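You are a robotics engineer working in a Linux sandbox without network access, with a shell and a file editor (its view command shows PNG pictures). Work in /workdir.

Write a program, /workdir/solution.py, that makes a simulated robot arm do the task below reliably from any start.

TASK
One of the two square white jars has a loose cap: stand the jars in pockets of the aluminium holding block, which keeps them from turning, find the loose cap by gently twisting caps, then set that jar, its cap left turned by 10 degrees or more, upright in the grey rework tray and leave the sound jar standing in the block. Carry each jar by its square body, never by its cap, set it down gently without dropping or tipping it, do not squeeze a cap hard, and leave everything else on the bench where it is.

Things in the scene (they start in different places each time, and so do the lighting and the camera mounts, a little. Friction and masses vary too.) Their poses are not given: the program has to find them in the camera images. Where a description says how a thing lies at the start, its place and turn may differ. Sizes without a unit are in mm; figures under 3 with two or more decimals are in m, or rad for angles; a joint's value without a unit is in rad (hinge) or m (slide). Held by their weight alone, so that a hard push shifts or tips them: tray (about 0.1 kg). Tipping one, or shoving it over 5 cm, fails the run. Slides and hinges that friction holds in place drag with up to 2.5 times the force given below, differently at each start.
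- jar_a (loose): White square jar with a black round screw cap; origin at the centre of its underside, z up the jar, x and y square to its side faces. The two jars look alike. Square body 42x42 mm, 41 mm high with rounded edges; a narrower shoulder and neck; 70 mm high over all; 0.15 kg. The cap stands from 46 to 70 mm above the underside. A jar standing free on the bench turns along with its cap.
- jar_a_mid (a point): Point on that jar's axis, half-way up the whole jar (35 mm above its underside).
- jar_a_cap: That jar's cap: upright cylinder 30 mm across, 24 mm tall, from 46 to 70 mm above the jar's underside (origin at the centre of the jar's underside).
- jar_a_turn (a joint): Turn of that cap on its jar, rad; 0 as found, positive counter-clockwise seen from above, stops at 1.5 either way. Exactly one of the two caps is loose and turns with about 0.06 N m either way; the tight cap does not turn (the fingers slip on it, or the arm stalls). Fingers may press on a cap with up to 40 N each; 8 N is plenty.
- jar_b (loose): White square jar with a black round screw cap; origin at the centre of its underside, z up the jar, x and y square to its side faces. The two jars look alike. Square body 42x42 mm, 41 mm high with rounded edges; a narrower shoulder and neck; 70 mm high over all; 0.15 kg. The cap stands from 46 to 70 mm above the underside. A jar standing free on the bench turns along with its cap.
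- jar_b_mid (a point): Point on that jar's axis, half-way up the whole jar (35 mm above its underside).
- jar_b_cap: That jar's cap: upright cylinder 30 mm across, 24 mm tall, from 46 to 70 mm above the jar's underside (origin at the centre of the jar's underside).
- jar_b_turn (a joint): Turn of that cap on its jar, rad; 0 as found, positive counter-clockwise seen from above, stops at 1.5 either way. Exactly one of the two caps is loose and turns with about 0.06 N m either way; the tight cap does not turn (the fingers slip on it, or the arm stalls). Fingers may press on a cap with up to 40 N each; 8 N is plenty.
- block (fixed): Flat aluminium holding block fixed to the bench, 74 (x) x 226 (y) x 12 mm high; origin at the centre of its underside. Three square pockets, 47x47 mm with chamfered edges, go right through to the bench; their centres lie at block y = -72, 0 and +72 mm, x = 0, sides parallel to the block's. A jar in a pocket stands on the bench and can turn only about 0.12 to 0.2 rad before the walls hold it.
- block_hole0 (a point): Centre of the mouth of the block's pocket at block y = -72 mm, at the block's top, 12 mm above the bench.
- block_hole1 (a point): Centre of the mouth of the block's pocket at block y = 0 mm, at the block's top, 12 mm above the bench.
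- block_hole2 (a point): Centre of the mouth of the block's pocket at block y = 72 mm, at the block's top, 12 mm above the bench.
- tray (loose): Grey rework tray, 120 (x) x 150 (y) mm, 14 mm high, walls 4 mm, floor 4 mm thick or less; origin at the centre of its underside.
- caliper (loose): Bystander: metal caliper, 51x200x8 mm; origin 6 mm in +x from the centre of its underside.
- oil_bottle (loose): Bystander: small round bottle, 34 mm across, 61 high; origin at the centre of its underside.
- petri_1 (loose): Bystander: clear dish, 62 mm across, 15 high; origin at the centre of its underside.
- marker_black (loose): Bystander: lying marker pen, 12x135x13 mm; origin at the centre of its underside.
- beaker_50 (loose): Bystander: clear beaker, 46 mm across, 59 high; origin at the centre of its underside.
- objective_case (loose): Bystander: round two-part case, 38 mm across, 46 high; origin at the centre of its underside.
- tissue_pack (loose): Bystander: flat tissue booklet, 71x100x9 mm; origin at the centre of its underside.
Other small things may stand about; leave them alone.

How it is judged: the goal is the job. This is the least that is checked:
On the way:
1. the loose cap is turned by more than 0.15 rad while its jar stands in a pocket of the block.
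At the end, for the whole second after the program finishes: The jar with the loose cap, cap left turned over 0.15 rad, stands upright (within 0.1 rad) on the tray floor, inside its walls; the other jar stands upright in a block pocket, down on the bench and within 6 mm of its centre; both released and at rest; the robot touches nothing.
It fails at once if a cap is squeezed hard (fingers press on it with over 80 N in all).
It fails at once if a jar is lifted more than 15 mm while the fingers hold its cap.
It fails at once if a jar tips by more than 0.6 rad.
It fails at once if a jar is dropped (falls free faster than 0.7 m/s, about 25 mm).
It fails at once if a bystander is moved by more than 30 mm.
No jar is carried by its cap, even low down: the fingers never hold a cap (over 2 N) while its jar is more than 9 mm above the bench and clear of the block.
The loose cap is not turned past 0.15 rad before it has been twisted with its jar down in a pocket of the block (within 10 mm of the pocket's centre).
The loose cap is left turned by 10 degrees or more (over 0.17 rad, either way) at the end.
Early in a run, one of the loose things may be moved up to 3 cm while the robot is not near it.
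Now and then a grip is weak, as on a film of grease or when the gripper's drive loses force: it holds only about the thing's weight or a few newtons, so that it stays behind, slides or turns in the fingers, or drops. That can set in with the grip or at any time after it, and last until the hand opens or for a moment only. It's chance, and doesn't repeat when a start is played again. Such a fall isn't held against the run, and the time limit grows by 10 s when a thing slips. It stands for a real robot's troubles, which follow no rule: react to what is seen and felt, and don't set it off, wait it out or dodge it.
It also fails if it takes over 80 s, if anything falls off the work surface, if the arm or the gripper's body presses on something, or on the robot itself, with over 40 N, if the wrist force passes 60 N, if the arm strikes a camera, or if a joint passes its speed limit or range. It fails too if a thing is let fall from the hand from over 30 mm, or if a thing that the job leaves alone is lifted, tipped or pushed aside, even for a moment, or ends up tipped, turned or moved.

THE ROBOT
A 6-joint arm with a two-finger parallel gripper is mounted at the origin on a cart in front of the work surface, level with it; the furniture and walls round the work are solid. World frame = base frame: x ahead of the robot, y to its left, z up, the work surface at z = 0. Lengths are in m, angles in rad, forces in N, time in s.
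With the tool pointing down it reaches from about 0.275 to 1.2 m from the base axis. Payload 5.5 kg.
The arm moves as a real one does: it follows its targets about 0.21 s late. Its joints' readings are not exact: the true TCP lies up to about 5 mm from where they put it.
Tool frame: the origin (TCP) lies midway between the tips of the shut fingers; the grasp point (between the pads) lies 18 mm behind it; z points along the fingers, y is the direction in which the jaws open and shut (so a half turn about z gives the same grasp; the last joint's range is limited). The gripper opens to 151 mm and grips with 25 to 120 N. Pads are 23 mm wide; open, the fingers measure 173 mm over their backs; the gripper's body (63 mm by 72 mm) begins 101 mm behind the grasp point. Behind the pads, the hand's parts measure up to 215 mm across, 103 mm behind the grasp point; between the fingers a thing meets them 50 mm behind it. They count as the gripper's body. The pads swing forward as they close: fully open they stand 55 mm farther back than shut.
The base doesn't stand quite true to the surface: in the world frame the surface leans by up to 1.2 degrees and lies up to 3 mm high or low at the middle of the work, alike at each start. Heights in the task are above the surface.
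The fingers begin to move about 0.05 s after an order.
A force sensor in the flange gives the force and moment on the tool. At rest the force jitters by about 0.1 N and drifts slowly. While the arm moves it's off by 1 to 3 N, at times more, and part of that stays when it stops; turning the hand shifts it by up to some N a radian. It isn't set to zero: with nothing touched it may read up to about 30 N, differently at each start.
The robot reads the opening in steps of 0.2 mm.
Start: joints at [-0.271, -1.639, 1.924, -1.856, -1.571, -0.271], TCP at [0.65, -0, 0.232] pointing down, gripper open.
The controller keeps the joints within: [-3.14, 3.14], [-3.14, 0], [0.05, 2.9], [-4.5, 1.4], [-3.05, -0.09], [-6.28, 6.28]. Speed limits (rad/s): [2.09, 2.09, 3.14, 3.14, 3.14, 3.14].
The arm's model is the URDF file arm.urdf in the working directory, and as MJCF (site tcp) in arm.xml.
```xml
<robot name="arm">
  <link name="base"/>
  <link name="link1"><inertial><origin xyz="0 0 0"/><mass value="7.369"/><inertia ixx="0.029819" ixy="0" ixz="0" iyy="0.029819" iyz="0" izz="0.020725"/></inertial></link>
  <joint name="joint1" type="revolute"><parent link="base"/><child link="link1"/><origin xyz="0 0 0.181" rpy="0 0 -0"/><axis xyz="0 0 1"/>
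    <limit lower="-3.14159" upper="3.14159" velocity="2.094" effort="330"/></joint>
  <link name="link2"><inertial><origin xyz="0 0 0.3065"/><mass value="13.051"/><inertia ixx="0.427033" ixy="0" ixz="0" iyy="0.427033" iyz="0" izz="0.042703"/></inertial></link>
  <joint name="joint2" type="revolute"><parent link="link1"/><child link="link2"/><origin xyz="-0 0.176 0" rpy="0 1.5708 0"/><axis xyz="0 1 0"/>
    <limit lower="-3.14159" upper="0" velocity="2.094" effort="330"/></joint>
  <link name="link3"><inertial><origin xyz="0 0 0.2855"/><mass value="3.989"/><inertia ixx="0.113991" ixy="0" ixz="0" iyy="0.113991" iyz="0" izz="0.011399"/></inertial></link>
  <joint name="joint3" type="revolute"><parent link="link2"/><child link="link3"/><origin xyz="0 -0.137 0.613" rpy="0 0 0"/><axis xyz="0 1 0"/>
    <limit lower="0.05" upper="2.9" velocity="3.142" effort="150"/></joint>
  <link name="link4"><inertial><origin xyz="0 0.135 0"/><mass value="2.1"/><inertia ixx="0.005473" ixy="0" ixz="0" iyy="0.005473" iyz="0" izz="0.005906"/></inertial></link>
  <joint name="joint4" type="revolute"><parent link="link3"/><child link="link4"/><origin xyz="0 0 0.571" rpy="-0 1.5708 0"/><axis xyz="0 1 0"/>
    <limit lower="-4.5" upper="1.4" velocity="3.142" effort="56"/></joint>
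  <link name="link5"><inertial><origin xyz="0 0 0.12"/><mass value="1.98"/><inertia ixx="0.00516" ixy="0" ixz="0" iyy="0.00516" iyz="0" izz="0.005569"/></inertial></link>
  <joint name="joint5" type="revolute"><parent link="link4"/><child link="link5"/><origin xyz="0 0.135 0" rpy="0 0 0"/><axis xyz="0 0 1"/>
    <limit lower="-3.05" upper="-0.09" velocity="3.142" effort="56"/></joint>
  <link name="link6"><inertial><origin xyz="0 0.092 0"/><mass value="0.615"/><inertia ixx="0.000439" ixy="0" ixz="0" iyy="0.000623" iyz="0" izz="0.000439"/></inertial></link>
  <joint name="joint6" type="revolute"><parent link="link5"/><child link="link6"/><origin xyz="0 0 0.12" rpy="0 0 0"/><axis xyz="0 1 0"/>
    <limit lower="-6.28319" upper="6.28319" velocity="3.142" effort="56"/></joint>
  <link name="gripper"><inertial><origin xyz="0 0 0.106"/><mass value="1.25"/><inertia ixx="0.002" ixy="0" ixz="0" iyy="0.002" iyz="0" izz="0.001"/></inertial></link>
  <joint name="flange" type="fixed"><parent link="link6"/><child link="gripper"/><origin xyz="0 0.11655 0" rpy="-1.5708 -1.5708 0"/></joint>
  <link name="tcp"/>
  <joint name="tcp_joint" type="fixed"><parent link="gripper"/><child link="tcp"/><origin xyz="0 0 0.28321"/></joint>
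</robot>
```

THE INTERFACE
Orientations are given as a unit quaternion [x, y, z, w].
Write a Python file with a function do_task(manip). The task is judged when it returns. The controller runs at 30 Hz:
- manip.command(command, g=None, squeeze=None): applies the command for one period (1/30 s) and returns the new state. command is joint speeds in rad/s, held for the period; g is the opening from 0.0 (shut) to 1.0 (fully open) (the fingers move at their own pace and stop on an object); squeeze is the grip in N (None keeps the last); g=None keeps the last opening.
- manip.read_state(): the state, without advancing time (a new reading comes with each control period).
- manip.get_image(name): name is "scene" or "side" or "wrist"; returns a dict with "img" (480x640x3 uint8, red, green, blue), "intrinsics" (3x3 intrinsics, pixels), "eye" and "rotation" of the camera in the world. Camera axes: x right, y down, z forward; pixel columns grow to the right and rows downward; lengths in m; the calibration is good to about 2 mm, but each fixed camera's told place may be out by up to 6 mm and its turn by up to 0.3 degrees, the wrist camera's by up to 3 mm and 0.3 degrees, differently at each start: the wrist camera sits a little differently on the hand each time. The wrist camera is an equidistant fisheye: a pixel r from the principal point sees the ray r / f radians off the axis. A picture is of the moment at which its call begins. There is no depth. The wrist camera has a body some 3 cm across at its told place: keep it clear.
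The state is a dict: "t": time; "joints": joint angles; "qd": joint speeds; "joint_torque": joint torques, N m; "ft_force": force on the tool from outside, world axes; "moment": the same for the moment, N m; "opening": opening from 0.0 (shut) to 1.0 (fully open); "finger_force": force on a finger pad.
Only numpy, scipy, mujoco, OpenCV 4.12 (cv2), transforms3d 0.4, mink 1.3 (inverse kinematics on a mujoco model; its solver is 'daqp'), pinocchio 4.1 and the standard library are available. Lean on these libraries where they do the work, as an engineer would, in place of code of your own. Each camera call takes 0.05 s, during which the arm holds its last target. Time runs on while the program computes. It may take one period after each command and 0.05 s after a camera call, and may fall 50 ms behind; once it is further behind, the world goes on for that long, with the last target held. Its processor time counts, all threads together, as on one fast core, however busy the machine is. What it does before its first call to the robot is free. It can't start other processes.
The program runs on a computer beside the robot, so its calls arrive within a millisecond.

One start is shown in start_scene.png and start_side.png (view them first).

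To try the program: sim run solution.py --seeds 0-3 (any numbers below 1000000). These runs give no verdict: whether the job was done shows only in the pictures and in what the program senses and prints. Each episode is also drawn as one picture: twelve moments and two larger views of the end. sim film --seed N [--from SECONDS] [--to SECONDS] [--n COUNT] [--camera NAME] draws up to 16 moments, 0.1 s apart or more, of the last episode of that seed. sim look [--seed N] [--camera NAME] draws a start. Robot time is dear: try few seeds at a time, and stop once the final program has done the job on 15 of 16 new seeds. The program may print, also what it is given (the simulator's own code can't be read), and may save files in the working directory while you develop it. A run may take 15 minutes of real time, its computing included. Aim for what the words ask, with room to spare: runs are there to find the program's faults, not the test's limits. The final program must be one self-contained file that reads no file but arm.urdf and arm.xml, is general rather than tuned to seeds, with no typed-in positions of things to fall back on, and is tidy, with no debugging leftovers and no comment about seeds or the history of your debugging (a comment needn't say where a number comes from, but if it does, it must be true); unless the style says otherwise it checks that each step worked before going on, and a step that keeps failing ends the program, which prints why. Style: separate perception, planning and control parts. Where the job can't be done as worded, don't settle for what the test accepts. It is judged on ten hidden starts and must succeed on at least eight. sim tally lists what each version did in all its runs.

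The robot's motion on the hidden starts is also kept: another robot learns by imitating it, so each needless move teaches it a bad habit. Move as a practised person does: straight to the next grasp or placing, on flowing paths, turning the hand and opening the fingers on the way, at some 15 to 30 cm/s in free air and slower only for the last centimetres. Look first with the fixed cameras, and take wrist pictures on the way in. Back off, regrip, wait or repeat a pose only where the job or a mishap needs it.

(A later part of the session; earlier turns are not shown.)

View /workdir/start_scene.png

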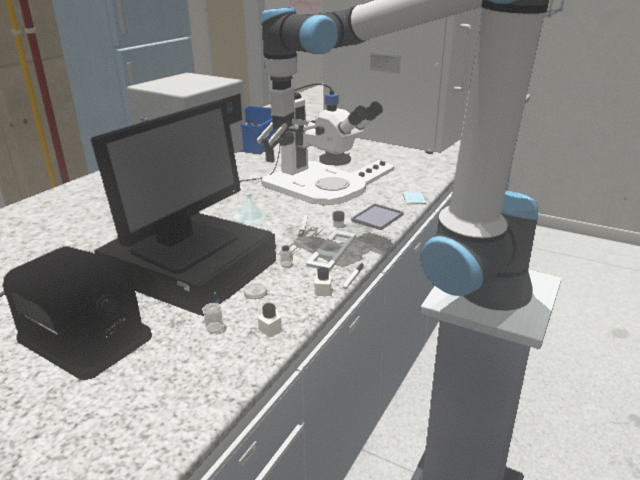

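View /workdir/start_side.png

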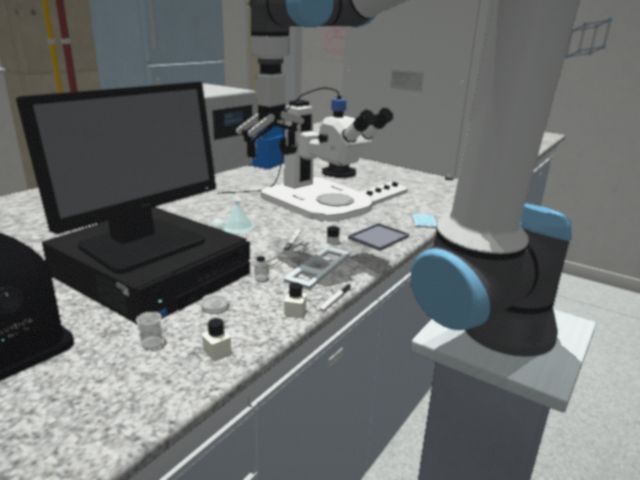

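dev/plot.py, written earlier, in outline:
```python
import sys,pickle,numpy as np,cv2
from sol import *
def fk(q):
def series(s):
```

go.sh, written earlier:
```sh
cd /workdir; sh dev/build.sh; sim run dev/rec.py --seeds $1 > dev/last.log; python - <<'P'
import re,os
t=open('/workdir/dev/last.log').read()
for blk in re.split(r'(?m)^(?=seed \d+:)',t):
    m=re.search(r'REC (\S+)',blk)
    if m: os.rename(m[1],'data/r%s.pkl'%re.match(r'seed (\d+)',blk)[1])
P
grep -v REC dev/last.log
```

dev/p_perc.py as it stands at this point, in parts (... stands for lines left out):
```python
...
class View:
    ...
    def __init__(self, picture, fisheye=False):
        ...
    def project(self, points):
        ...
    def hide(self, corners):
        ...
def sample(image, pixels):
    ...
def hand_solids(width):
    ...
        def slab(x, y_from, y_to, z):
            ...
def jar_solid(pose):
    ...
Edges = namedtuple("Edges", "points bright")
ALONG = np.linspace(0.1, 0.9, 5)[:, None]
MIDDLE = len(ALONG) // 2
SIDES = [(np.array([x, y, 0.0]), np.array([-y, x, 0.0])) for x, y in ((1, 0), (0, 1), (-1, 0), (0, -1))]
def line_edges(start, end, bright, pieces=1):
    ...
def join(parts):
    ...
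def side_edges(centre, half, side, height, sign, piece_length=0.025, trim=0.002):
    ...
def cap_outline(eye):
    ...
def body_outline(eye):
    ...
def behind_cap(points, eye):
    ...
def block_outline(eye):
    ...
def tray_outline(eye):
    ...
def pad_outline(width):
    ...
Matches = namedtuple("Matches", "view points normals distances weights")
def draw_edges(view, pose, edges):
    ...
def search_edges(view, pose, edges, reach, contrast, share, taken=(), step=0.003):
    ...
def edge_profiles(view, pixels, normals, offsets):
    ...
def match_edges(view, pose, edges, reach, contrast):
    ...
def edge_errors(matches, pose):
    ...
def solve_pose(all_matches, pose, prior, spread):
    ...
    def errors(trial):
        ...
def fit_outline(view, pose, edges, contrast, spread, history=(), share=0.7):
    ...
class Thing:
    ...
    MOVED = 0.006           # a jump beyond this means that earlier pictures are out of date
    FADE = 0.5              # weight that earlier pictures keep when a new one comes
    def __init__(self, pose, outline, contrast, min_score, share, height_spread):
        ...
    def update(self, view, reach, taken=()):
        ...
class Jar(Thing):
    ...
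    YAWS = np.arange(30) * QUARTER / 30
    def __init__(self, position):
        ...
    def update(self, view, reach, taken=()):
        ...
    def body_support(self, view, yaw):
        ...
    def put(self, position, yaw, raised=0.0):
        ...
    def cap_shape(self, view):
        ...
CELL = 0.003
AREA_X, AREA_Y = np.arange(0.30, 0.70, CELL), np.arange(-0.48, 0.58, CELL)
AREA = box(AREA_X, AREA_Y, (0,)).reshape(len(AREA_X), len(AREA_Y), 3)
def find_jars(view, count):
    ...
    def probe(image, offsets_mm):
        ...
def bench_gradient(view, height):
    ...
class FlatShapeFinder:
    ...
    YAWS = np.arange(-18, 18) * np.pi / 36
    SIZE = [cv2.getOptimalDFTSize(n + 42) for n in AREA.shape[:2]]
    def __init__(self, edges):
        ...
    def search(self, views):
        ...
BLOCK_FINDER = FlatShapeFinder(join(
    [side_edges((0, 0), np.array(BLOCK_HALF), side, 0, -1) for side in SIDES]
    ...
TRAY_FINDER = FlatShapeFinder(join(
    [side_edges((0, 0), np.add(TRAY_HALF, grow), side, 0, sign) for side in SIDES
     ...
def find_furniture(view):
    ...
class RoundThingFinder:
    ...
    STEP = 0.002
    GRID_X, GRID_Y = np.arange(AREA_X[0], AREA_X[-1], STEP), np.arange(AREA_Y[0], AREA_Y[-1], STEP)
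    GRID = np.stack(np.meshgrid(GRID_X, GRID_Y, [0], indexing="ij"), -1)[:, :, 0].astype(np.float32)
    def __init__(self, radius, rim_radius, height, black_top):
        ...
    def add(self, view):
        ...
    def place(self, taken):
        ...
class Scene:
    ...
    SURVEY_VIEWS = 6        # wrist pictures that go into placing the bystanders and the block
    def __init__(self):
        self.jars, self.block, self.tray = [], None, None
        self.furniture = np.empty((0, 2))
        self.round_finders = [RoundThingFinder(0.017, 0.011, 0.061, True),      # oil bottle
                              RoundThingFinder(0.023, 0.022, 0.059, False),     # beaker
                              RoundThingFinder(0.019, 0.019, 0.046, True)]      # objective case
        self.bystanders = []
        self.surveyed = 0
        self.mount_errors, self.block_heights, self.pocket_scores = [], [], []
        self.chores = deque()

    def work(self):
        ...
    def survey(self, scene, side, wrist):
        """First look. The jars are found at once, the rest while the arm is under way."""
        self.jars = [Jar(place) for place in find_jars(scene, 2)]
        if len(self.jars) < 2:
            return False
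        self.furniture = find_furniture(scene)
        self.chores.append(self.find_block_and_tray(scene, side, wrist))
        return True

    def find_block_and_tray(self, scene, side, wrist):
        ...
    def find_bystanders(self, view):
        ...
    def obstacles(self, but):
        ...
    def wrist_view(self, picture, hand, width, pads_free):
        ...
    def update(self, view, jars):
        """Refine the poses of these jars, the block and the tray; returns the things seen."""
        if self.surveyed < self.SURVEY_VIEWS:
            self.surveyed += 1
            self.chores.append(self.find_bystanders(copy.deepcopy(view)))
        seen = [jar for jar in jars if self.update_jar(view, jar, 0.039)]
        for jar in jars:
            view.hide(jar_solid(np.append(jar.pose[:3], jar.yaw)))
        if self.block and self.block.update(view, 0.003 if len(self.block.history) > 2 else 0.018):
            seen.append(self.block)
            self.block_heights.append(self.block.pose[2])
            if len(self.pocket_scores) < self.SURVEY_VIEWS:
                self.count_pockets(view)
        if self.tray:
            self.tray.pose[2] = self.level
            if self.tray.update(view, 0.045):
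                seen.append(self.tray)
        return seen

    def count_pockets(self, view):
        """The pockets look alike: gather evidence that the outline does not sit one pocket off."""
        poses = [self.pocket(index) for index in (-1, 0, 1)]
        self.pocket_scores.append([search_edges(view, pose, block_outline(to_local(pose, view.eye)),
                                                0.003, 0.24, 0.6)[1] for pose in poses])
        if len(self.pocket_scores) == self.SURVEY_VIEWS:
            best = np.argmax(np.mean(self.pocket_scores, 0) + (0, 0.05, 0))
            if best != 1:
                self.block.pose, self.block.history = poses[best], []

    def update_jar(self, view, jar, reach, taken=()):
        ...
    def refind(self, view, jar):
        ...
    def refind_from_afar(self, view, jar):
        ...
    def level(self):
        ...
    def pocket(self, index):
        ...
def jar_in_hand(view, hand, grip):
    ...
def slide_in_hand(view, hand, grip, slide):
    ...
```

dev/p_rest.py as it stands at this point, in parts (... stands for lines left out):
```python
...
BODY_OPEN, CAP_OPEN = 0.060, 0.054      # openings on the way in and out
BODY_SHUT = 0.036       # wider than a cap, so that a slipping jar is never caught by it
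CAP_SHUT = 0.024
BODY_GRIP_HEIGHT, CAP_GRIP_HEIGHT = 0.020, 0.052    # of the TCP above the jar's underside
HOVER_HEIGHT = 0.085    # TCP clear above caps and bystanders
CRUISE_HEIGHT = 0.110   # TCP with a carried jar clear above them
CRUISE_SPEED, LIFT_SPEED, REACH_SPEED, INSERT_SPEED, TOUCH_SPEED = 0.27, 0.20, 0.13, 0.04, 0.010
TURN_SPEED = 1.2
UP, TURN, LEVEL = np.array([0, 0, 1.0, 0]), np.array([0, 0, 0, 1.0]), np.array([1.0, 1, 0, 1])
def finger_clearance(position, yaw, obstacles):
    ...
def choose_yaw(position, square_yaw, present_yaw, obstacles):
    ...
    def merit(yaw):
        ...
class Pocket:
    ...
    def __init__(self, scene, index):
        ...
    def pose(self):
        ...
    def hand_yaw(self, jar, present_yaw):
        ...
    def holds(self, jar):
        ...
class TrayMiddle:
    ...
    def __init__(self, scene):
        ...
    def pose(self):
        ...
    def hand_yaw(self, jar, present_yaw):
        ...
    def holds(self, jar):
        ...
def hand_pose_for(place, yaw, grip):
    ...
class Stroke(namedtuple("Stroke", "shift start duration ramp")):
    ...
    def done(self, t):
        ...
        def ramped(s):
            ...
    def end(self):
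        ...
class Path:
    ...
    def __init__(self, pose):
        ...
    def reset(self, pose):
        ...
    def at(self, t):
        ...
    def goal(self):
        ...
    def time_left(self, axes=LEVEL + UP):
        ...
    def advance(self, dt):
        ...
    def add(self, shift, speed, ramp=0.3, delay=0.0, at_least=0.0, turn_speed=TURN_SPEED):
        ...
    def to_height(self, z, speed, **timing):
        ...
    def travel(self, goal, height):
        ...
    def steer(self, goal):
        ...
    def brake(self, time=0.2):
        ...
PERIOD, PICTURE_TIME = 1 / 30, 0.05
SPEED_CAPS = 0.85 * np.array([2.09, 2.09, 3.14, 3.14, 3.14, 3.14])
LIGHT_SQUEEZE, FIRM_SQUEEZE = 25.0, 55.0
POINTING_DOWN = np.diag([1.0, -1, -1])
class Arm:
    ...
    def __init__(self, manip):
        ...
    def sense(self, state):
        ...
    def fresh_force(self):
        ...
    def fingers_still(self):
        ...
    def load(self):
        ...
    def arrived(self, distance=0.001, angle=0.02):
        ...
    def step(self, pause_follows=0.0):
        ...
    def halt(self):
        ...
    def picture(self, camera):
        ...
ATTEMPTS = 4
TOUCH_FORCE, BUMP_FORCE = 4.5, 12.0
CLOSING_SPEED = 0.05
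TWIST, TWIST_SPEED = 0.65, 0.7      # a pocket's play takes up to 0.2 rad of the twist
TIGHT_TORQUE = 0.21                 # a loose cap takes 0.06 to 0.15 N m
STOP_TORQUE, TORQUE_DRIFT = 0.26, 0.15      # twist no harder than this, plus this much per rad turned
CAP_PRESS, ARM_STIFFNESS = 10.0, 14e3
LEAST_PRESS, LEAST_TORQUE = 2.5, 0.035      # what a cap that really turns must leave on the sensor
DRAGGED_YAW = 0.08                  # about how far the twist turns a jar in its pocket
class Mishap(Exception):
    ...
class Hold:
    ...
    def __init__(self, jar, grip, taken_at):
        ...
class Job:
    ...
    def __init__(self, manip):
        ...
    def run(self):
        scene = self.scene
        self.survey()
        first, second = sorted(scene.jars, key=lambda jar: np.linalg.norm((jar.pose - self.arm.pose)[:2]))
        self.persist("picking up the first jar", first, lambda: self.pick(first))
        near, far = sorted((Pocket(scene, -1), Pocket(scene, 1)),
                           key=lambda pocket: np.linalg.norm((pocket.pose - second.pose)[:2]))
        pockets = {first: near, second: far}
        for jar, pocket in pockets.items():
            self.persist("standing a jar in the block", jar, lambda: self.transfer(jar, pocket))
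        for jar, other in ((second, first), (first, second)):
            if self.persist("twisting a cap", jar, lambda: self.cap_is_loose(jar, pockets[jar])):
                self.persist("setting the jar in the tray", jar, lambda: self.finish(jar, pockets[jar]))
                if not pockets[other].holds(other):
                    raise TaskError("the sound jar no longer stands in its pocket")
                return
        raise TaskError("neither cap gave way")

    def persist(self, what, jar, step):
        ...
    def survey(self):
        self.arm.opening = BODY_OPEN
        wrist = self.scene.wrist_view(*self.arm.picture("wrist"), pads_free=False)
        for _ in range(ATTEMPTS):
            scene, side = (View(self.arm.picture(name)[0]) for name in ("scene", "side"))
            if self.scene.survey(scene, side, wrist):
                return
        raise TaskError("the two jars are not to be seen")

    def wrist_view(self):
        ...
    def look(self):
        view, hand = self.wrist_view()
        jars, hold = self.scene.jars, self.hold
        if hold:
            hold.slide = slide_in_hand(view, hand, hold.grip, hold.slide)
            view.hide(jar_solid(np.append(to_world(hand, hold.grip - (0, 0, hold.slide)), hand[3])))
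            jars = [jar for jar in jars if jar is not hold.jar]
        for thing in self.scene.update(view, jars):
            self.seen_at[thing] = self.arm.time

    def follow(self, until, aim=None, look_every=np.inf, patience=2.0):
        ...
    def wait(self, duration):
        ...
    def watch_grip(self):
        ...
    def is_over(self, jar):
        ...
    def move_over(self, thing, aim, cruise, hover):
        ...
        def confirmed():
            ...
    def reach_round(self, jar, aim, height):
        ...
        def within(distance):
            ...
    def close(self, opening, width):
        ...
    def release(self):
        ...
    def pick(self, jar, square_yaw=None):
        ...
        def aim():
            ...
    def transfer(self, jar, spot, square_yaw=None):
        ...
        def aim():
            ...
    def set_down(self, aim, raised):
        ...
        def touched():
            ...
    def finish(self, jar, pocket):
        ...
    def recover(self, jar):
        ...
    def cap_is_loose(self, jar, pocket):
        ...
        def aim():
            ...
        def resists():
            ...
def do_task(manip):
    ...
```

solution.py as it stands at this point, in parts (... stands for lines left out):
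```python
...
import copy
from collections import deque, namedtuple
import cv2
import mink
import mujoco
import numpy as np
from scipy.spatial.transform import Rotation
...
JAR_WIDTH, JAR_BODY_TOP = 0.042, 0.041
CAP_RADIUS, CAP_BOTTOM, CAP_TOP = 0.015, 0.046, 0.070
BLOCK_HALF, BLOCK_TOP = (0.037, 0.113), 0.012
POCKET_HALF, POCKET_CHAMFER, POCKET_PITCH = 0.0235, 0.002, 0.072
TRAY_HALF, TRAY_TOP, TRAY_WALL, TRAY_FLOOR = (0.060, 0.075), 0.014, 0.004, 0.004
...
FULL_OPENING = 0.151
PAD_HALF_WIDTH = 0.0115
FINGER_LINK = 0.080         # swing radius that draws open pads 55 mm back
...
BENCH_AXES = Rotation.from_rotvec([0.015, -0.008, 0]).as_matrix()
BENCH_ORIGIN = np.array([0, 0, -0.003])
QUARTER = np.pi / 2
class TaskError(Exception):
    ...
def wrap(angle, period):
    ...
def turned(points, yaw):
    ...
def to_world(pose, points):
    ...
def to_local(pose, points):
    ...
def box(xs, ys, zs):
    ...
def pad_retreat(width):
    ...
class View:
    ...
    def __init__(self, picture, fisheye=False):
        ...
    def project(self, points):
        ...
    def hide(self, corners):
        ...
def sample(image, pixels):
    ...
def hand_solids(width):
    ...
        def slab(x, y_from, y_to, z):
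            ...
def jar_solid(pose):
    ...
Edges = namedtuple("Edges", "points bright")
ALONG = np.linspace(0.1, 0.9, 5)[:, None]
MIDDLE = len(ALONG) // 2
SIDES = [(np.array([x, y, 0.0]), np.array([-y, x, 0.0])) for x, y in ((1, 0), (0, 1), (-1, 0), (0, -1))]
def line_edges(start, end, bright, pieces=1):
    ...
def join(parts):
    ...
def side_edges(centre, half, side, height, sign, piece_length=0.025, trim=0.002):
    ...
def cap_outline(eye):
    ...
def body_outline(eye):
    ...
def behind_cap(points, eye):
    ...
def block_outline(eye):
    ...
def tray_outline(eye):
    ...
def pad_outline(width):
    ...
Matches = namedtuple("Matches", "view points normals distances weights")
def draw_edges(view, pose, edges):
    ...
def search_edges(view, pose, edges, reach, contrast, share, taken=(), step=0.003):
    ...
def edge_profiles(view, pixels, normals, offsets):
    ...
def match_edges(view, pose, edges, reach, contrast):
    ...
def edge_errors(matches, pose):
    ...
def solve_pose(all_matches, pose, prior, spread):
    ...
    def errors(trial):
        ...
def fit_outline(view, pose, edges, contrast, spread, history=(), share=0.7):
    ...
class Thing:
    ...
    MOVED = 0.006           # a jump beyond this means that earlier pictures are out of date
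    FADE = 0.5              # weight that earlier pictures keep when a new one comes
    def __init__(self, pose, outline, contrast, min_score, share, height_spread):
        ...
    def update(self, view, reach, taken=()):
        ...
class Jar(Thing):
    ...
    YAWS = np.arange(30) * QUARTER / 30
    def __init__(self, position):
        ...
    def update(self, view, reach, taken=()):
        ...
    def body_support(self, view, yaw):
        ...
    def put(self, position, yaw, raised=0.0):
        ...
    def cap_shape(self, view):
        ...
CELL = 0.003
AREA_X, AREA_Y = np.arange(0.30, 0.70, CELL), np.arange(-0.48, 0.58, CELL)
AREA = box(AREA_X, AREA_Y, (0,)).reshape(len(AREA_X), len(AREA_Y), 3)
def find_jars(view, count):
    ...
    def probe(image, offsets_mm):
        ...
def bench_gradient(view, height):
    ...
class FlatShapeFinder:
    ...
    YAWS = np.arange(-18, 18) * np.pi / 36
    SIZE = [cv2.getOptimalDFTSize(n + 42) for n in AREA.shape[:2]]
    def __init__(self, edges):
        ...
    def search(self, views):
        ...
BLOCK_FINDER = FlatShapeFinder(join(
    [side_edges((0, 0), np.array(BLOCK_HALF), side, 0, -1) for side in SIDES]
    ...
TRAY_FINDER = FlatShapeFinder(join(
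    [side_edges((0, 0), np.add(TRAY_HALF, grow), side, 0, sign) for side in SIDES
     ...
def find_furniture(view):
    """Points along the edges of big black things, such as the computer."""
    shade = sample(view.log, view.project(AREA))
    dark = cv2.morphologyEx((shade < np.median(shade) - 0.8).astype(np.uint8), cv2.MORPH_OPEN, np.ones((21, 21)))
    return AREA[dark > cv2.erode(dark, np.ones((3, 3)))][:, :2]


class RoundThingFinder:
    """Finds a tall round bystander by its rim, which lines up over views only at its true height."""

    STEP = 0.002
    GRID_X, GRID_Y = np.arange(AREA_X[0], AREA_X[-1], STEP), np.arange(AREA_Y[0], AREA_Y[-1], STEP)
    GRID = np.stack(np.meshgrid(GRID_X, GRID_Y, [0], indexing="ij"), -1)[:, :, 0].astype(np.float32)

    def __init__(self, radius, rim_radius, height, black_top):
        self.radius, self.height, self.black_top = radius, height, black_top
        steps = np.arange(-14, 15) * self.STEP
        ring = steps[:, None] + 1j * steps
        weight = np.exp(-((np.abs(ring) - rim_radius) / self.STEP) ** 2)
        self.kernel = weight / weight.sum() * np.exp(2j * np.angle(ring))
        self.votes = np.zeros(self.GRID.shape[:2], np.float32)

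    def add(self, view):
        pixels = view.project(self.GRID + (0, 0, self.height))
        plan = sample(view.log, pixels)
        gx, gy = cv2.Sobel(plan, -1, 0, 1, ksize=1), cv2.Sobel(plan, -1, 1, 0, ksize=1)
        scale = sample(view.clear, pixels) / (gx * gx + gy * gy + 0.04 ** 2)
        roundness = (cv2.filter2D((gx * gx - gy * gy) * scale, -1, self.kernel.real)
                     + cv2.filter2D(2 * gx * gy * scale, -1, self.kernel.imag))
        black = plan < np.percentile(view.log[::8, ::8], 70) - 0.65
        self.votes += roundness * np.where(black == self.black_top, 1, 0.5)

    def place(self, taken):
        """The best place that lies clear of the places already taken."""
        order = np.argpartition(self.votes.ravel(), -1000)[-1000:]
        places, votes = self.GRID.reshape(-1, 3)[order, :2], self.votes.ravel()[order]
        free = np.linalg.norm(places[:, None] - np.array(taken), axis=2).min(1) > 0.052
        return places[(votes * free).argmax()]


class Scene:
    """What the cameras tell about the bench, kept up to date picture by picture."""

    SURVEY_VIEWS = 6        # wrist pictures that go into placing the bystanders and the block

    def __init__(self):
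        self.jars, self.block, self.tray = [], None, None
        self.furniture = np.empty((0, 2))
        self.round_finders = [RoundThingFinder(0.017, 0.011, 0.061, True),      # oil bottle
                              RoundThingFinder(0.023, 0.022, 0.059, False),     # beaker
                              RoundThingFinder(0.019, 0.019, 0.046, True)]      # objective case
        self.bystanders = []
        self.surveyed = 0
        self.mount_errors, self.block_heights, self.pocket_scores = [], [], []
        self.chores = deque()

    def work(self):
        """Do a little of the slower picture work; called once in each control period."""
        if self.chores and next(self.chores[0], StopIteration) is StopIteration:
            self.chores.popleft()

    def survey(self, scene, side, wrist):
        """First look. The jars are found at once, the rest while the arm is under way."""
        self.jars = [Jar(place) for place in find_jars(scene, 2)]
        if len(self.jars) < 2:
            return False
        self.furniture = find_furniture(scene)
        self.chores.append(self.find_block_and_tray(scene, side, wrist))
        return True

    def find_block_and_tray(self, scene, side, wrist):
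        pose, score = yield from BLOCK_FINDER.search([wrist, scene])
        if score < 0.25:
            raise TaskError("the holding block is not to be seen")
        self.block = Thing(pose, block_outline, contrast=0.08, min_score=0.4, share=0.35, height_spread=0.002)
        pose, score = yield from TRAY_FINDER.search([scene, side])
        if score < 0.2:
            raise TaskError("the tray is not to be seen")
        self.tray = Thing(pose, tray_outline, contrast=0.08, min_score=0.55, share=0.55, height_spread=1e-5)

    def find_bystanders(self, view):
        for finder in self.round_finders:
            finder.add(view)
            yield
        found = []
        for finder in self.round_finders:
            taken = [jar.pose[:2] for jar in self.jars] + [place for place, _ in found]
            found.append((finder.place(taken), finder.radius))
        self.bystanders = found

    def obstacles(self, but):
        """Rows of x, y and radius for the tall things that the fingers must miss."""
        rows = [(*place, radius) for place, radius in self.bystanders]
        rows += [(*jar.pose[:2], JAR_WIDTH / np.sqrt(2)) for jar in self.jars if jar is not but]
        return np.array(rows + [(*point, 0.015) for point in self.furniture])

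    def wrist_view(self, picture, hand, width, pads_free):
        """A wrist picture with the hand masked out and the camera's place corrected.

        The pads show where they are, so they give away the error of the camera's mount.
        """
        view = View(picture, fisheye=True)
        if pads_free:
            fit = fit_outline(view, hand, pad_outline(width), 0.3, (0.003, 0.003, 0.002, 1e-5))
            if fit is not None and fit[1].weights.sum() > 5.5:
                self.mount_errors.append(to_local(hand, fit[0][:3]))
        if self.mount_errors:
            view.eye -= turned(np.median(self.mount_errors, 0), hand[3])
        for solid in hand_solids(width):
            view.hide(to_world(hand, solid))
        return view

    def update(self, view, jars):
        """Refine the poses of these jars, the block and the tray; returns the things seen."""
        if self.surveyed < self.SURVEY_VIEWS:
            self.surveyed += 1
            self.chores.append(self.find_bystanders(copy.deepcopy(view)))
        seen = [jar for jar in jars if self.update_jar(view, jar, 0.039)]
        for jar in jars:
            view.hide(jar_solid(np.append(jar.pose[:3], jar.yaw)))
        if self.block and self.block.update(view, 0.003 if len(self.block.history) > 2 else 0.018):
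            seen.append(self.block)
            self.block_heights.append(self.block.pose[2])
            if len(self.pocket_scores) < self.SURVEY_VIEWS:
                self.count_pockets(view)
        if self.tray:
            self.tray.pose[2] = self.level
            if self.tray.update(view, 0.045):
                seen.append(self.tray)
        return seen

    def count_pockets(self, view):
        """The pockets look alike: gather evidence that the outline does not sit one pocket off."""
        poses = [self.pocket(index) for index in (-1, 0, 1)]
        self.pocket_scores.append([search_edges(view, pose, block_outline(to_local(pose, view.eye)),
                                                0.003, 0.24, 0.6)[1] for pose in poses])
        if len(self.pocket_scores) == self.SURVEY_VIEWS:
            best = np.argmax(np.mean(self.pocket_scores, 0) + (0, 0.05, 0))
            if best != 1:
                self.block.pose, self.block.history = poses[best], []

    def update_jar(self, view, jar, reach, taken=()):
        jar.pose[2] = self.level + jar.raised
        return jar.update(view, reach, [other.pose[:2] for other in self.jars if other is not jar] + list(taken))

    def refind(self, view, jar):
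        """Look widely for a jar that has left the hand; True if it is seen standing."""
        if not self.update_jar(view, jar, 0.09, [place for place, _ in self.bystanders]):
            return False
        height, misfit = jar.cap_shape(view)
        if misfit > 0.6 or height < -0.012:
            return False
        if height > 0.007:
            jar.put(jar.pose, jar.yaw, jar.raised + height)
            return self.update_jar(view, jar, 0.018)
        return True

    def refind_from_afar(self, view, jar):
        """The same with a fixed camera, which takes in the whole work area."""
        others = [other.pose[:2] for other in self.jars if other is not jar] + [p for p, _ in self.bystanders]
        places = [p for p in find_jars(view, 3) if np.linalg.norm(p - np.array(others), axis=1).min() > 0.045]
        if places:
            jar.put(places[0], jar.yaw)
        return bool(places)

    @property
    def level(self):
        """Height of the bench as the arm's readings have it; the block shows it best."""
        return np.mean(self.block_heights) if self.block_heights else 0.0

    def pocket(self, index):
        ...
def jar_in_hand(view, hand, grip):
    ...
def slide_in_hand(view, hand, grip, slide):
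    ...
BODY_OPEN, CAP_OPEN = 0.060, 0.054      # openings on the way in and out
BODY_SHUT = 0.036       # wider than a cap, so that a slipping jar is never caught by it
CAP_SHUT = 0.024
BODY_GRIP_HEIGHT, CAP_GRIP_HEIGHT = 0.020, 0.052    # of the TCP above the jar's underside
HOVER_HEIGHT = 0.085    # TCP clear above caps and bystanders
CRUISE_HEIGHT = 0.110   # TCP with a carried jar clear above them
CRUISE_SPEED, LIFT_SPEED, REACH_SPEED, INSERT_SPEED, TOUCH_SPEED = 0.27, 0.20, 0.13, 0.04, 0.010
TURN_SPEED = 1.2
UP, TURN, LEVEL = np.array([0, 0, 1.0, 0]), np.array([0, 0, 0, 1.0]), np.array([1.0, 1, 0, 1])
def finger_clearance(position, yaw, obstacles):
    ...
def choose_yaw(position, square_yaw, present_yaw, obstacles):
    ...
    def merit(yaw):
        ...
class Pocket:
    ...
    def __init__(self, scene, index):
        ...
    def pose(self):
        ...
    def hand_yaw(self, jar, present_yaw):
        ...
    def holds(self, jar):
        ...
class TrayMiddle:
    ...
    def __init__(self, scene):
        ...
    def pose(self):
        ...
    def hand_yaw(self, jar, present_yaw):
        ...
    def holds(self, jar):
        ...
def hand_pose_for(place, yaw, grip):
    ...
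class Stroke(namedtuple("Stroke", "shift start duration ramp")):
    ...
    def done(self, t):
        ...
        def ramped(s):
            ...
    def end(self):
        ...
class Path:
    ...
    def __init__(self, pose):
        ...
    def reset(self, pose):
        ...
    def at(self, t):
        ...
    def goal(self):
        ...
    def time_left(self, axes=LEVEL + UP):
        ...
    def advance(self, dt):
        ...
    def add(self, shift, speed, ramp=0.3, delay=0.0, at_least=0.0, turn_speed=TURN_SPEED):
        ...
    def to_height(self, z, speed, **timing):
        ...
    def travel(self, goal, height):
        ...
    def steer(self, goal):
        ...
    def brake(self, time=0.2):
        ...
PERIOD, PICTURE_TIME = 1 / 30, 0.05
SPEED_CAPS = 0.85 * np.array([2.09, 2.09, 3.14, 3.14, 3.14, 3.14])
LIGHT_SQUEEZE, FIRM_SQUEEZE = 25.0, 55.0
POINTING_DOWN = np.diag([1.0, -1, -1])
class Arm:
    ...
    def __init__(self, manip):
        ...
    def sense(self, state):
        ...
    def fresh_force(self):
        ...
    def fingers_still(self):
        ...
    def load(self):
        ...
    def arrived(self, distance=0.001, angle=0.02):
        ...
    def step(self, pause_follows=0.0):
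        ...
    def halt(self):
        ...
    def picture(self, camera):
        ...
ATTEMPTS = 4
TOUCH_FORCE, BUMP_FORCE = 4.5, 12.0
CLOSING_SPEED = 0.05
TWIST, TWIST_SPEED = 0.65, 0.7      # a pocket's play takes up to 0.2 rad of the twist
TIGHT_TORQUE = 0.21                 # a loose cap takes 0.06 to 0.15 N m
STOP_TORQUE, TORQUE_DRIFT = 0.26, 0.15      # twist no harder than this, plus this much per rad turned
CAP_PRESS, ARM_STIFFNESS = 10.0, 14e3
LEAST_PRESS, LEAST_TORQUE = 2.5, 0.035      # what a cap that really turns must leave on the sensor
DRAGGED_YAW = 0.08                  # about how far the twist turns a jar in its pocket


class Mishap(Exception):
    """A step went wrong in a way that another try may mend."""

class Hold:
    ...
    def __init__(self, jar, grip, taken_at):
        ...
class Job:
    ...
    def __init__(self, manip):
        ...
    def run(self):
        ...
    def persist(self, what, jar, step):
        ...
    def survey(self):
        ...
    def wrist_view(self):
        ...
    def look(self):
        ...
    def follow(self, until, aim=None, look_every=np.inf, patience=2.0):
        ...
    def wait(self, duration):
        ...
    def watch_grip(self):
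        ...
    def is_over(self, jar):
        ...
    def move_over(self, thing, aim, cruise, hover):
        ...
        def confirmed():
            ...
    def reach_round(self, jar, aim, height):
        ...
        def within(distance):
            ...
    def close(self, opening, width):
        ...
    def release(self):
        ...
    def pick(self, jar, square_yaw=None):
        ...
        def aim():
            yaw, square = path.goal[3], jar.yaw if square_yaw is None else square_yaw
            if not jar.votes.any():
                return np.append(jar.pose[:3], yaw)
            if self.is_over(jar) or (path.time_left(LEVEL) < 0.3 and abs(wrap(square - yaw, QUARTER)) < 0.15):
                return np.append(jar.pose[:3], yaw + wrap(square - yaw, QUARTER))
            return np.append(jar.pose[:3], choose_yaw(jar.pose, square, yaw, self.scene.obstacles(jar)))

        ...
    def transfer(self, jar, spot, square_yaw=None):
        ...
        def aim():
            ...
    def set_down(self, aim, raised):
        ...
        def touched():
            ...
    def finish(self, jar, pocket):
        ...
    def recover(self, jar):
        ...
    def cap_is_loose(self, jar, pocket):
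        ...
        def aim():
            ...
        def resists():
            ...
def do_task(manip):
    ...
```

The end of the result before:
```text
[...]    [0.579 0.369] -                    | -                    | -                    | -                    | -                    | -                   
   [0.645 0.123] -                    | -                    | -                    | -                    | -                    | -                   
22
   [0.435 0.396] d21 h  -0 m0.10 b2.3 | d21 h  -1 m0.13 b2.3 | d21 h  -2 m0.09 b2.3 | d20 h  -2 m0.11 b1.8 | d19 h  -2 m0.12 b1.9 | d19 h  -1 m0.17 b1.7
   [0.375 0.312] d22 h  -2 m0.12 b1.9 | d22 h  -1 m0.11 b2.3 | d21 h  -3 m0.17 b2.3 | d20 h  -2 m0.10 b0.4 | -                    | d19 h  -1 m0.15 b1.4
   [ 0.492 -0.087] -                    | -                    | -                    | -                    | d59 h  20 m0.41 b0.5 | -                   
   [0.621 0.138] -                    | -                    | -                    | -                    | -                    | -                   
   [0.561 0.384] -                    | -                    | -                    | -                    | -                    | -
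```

```bash
cd /workdir/dev; python - <<'E'
def sub(t,a,b):
    assert a in t, a
    return t.replace(a,b)
p=open('p_perc.py').read()
p=sub(p,'''        """First look. The jars are found at once, the rest while the arm is under way."""
        self.jars = [Jar(place) for place in find_jars(scene, 2)]
        if len(self.jars) < 2:
            return False
''','''        """First look. The clearest jar is found at once, the rest while the arm is under way."""
        places = find_jars(scene, 4)
        if not places:
            return False
        self.jars, self.suspects = [Jar(places[0])], places[1:]
''')
p=sub(p,'''        self.furniture = np.empty((0, 2))
''','''        self.suspects = []          # places where the second jar may be
        self.furniture = np.empty((0, 2))
''')
p=sub(p,'''        seen = [jar for jar in jars if self.update_jar(view, jar, 0.039)]
''','''        seen = [jar for jar in jars if self.update_jar(view, jar, 0.039)]
        if len(self.jars) < 2:
            self.find_second_jar(view)
''')
p=sub(p,'''    def count_pockets(''','''    def find_second_jar(self, view):
        """Other things have black tops too; only a jar shows a square body under it."""
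        for place in self.suspects:
            jar = Jar(place)
            if self.update_jar(view, jar, 0.039) and jar.votes.max() > 1.2:
                self.jars.append(jar)
                return

    def count_pockets(''')
open('p_perc.py','w').write(p)
r=open('p_rest.py').read()
a=r.index("        first, second = sorted(scene.jars"); b=r.index("        for jar, other in")
r=r[:a]+'''        first = scene.jars[0]
        self.persist("picking up the first jar", first, lambda: self.pick(first))
        near, far = sorted((Pocket(scene, -1), Pocket(scene, 1)),
                           key=lambda pocket: np.linalg.norm((pocket.pose - first.pose)[:2]))
        self.persist("standing the first jar in the block", first, lambda: self.transfer(first, near))
        second = self.second_jar()
        self.persist("standing the second jar in the block", second, lambda: self.transfer(second, far))
        pockets = {first: near, second: far}
'''+r[b:]
r=sub(r,'''        raise TaskError("the two jars are not to be seen")
''','''        raise TaskError("no jar is to be seen")

    def second_jar(self):
        """The other jar; if the wrist camera has missed it, the fixed one has a clear view by now."""
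        if len(self.scene.jars) < 2:
            jar = Jar((0, 0))
            if not self.scene.refind_from_afar(View(self.arm.picture("scene")[0]), jar):
                raise TaskError("the second jar is not to be seen")
            self.scene.jars.append(jar)
        return self.scene.jars[1]
''')
r=sub(r,'''            jars = [jar for jar in jars if jar is not hold.jar]
        for thing in self.scene.update(view, jars):''','''            jars.remove(hold.jar)
        for thing in self.scene.update(view, jars):''')
r=sub(r,"jars, hold = self.scene.jars, self.hold","jars, hold = list(self.scene.jars), self.hold")
open('p_rest.py','w').write(r)
E
sh go.sh 1005,1006,18,15 | grep -v -e printed -e drawn | sed 's/ peaks.*limit)://'; python - <<'E'
from plot import *
for s in (1005,1006,18,15):
    d=series(s); P=d['P']; cam=P[:,0]+.102*np.cos(P[:,3]); k=(P[:,1]>.10)&(d['t']<3.5)
    print(s,np.unique(np.round(np.diff(d['t']),3),return_counts=True),'camera front x max when y>0.1: %.3f'%cam[k].max())
plot(18)
E
```

View /workdir/pics/plot.png

```text
seed 1005: ran (23.47 s)
  {'wrist_N': 19.09, 'joint_speed': 0.37}
    17.0 s, cap twisted by 0.60 rad: 0.068 N m, press 9.6 N
    Done: the jar with the loose cap stands in the tray.
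seed 1006: ran (27.37 s)
  {'wrist_N': 19.22, 'joint_speed': 0.42}
    16.3 s, cap twisted by 0.12 rad: 0.450 N m, press 15.1 N
    20.3 s, cap twisted by 0.60 rad: 0.137 N m, press 10.6 N
    Done: the jar with the loose cap stands in the tray.
seed 18: ran (27.28 s)
  {'wrist_N': 18.95, 'joint_speed': 0.39}
    16.1 s, cap twisted by 0.10 rad: 0.424 N m, press 15.4 N
    20.1 s, cap twisted by 0.60 rad: 0.072 N m, press 8.5 N
    Done: the jar with the loose cap stands in the tray.
seed 15: ran (27.12 s)
  {'wrist_N': 19.91, 'joint_speed': 0.38}
    15.3 s, cap twisted by 0.10 rad: 0.390 N m, press 13.8 N
    19.3 s, cap twisted by 0.60 rad: 0.085 N m, press 8.3 N
    Done: the jar with the loose cap stands in the tray.
4 run
1005 (array([0.033, 0.083]), array([534,  52])) camera front x max when y>0.1: 0.673
1006 (array([0.033, 0.083]), array([626,  62])) camera front x max when y>0.1: 0.670
18 (array([0.033, 0.083]), array([626,  61])) camera front x max when y>0.1: 0.668
15 (array([0.033, 0.083]), array([621,  61])) camera front x max when y>0.1: 0.669
```

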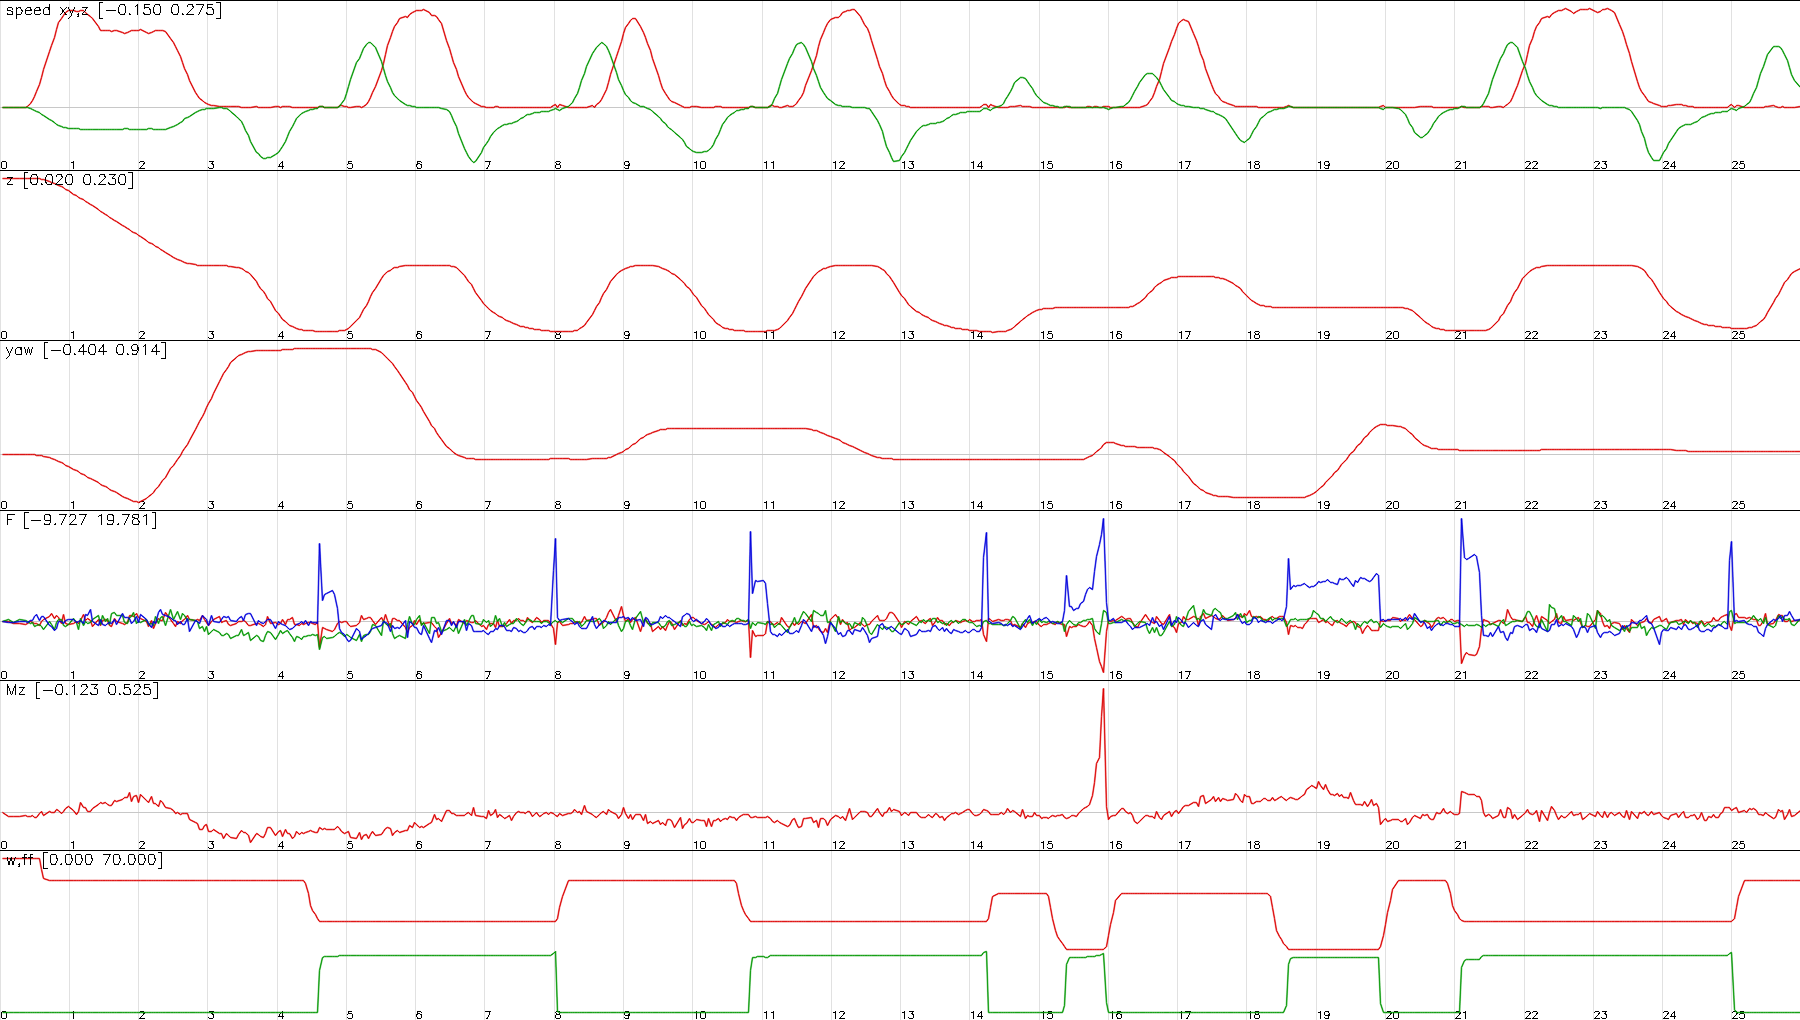

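```bash
cd /workdir/dev; python - <<'E'
def sub(t,a,b):
    assert a in t, a
    return t.replace(a,b)
r=open('p_rest.py').read()
r=sub(r,'''            if not jar.votes.any():
                return np.append(jar.pose[:3], yaw)
''','''            if not jar.votes.any() or (self.scene.surveying and path.time_left(LEVEL) > 1.15):
                return np.append(jar.pose[:3], yaw)     # too early to tell which way to turn
''')
r=sub(r,"= 2.5, 0.035 ","= 2.5, 0.025 ")
open('p_rest.py','w').write(r)
p=open('p_perc.py').read()
p=sub(p,"        if self.surveyed < self.SURVEY_VIEWS:\n","        if self.surveying:\n")
p=sub(p,'''    @property
    def level(self):''','''    @property
    def surveying(self):
        return self.surveyed < self.SURVEY_VIEWS

    @property
    def level(self):''')
open('p_perc.py','w').write(p)
E
sh go.sh 18 | grep -v -e printed -e drawn; python plot.py 18 0 12; cd ..; md5sum solution.py; sim run solution.py --seeds 2000-2007 | tee dev/final1.log | grep -v -e printed -e drawn | sed 's/ peaks.*limit)://'
```

View /workdir/pics/plot.png

```text
seed 18: ran (28.78 s)
  peaks (forces smoothed over 0.04 s; joint_speed as a share of its limit): {'wrist_N': 16.82, 'joint_speed': 0.38}
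    4.6 s, standing the first jar in the block: the grip is too weak
    17.6 s, cap twisted by 0.10 rad: 0.352 N m, press 11.6 N
    21.6 s, cap twisted by 0.60 rad: 0.087 N m, press 8.5 N
    Done: the jar with the loose cap stands in the tray.
1 run
3b894318112c18fcd5091c306651b648  solution.py
seed 2000: ran (26.58 s)
  {'wrist_N': 18.18, 'joint_speed': 0.4}
    15.6 s, cap twisted by 0.12 rad: 0.398 N m, press 12.6 N
    19.6 s, cap twisted by 0.60 rad: 0.104 N m, press 10.3 N
    Done: the jar with the loose cap stands in the tray.
seed 2001: ran (27.2 s)
  {'wrist_N': 18.43, 'joint_speed': 0.36}
    16.3 s, cap twisted by 0.08 rad: 0.328 N m, press 9.8 N
    20.3 s, cap twisted by 0.60 rad: 0.105 N m, press 8.3 N
    Done: the jar with the loose cap stands in the tray.
seed 2002: ran (26.83 s)
  {'wrist_N': 17.62, 'joint_speed': 0.41}
    15.4 s, cap twisted by 0.10 rad: 0.321 N m, press 12.9 N
    19.4 s, cap twisted by 0.60 rad: 0.119 N m, press 10.8 N
    Done: the jar with the loose cap stands in the tray.
seed 2003: ran (28.52 s)
  {'wrist_N': 16.83, 'joint_speed': 0.39}
    4.0 s, standing the first jar in the block: the grip is too weak
    17.3 s, cap twisted by 0.10 rad: 0.331 N m, press 9.2 N
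    21.3 s, cap twisted by 0.60 rad: 0.070 N m, press 7.6 N
    Done: the jar with the loose cap stands in the tray.
seed 2004: ran (22.83 s)
  {'wrist_N': 16.19, 'joint_speed': 0.57}
    16.1 s, cap twisted by 0.60 rad: 0.061 N m, press 7.0 N
    Done: the jar with the loose cap stands in the tray.
seed 2005: ran (23.65 s)
  {'wrist_N': 17.88, 'joint_speed': 0.34}
    17.0 s, cap twisted by 0.60 rad: 0.142 N m, press 9.3 N
    Done: the jar with the loose cap stands in the tray.
seed 2006: ran (27.03 s)
  {'wrist_N': 18.98, 'joint_speed': 0.39}
    15.8 s, cap twisted by 0.12 rad: 0.399 N m, press 13.8 N
    19.8 s, cap twisted by 0.60 rad: 0.095 N m, press 9.1 N
    Done: the jar with the loose cap stands in the tray.
seed 2007: stopped at 11.34 s: the arm or the gripper's body pressed on something with over 40 N (gripper body on pc_front_c0) (11.34 s)
  {'wrist_N': 40.68, 'joint_speed': 0.47}
    4.1 s, standing the first jar in the block: the jar slipped out of the fingers
8 run
```

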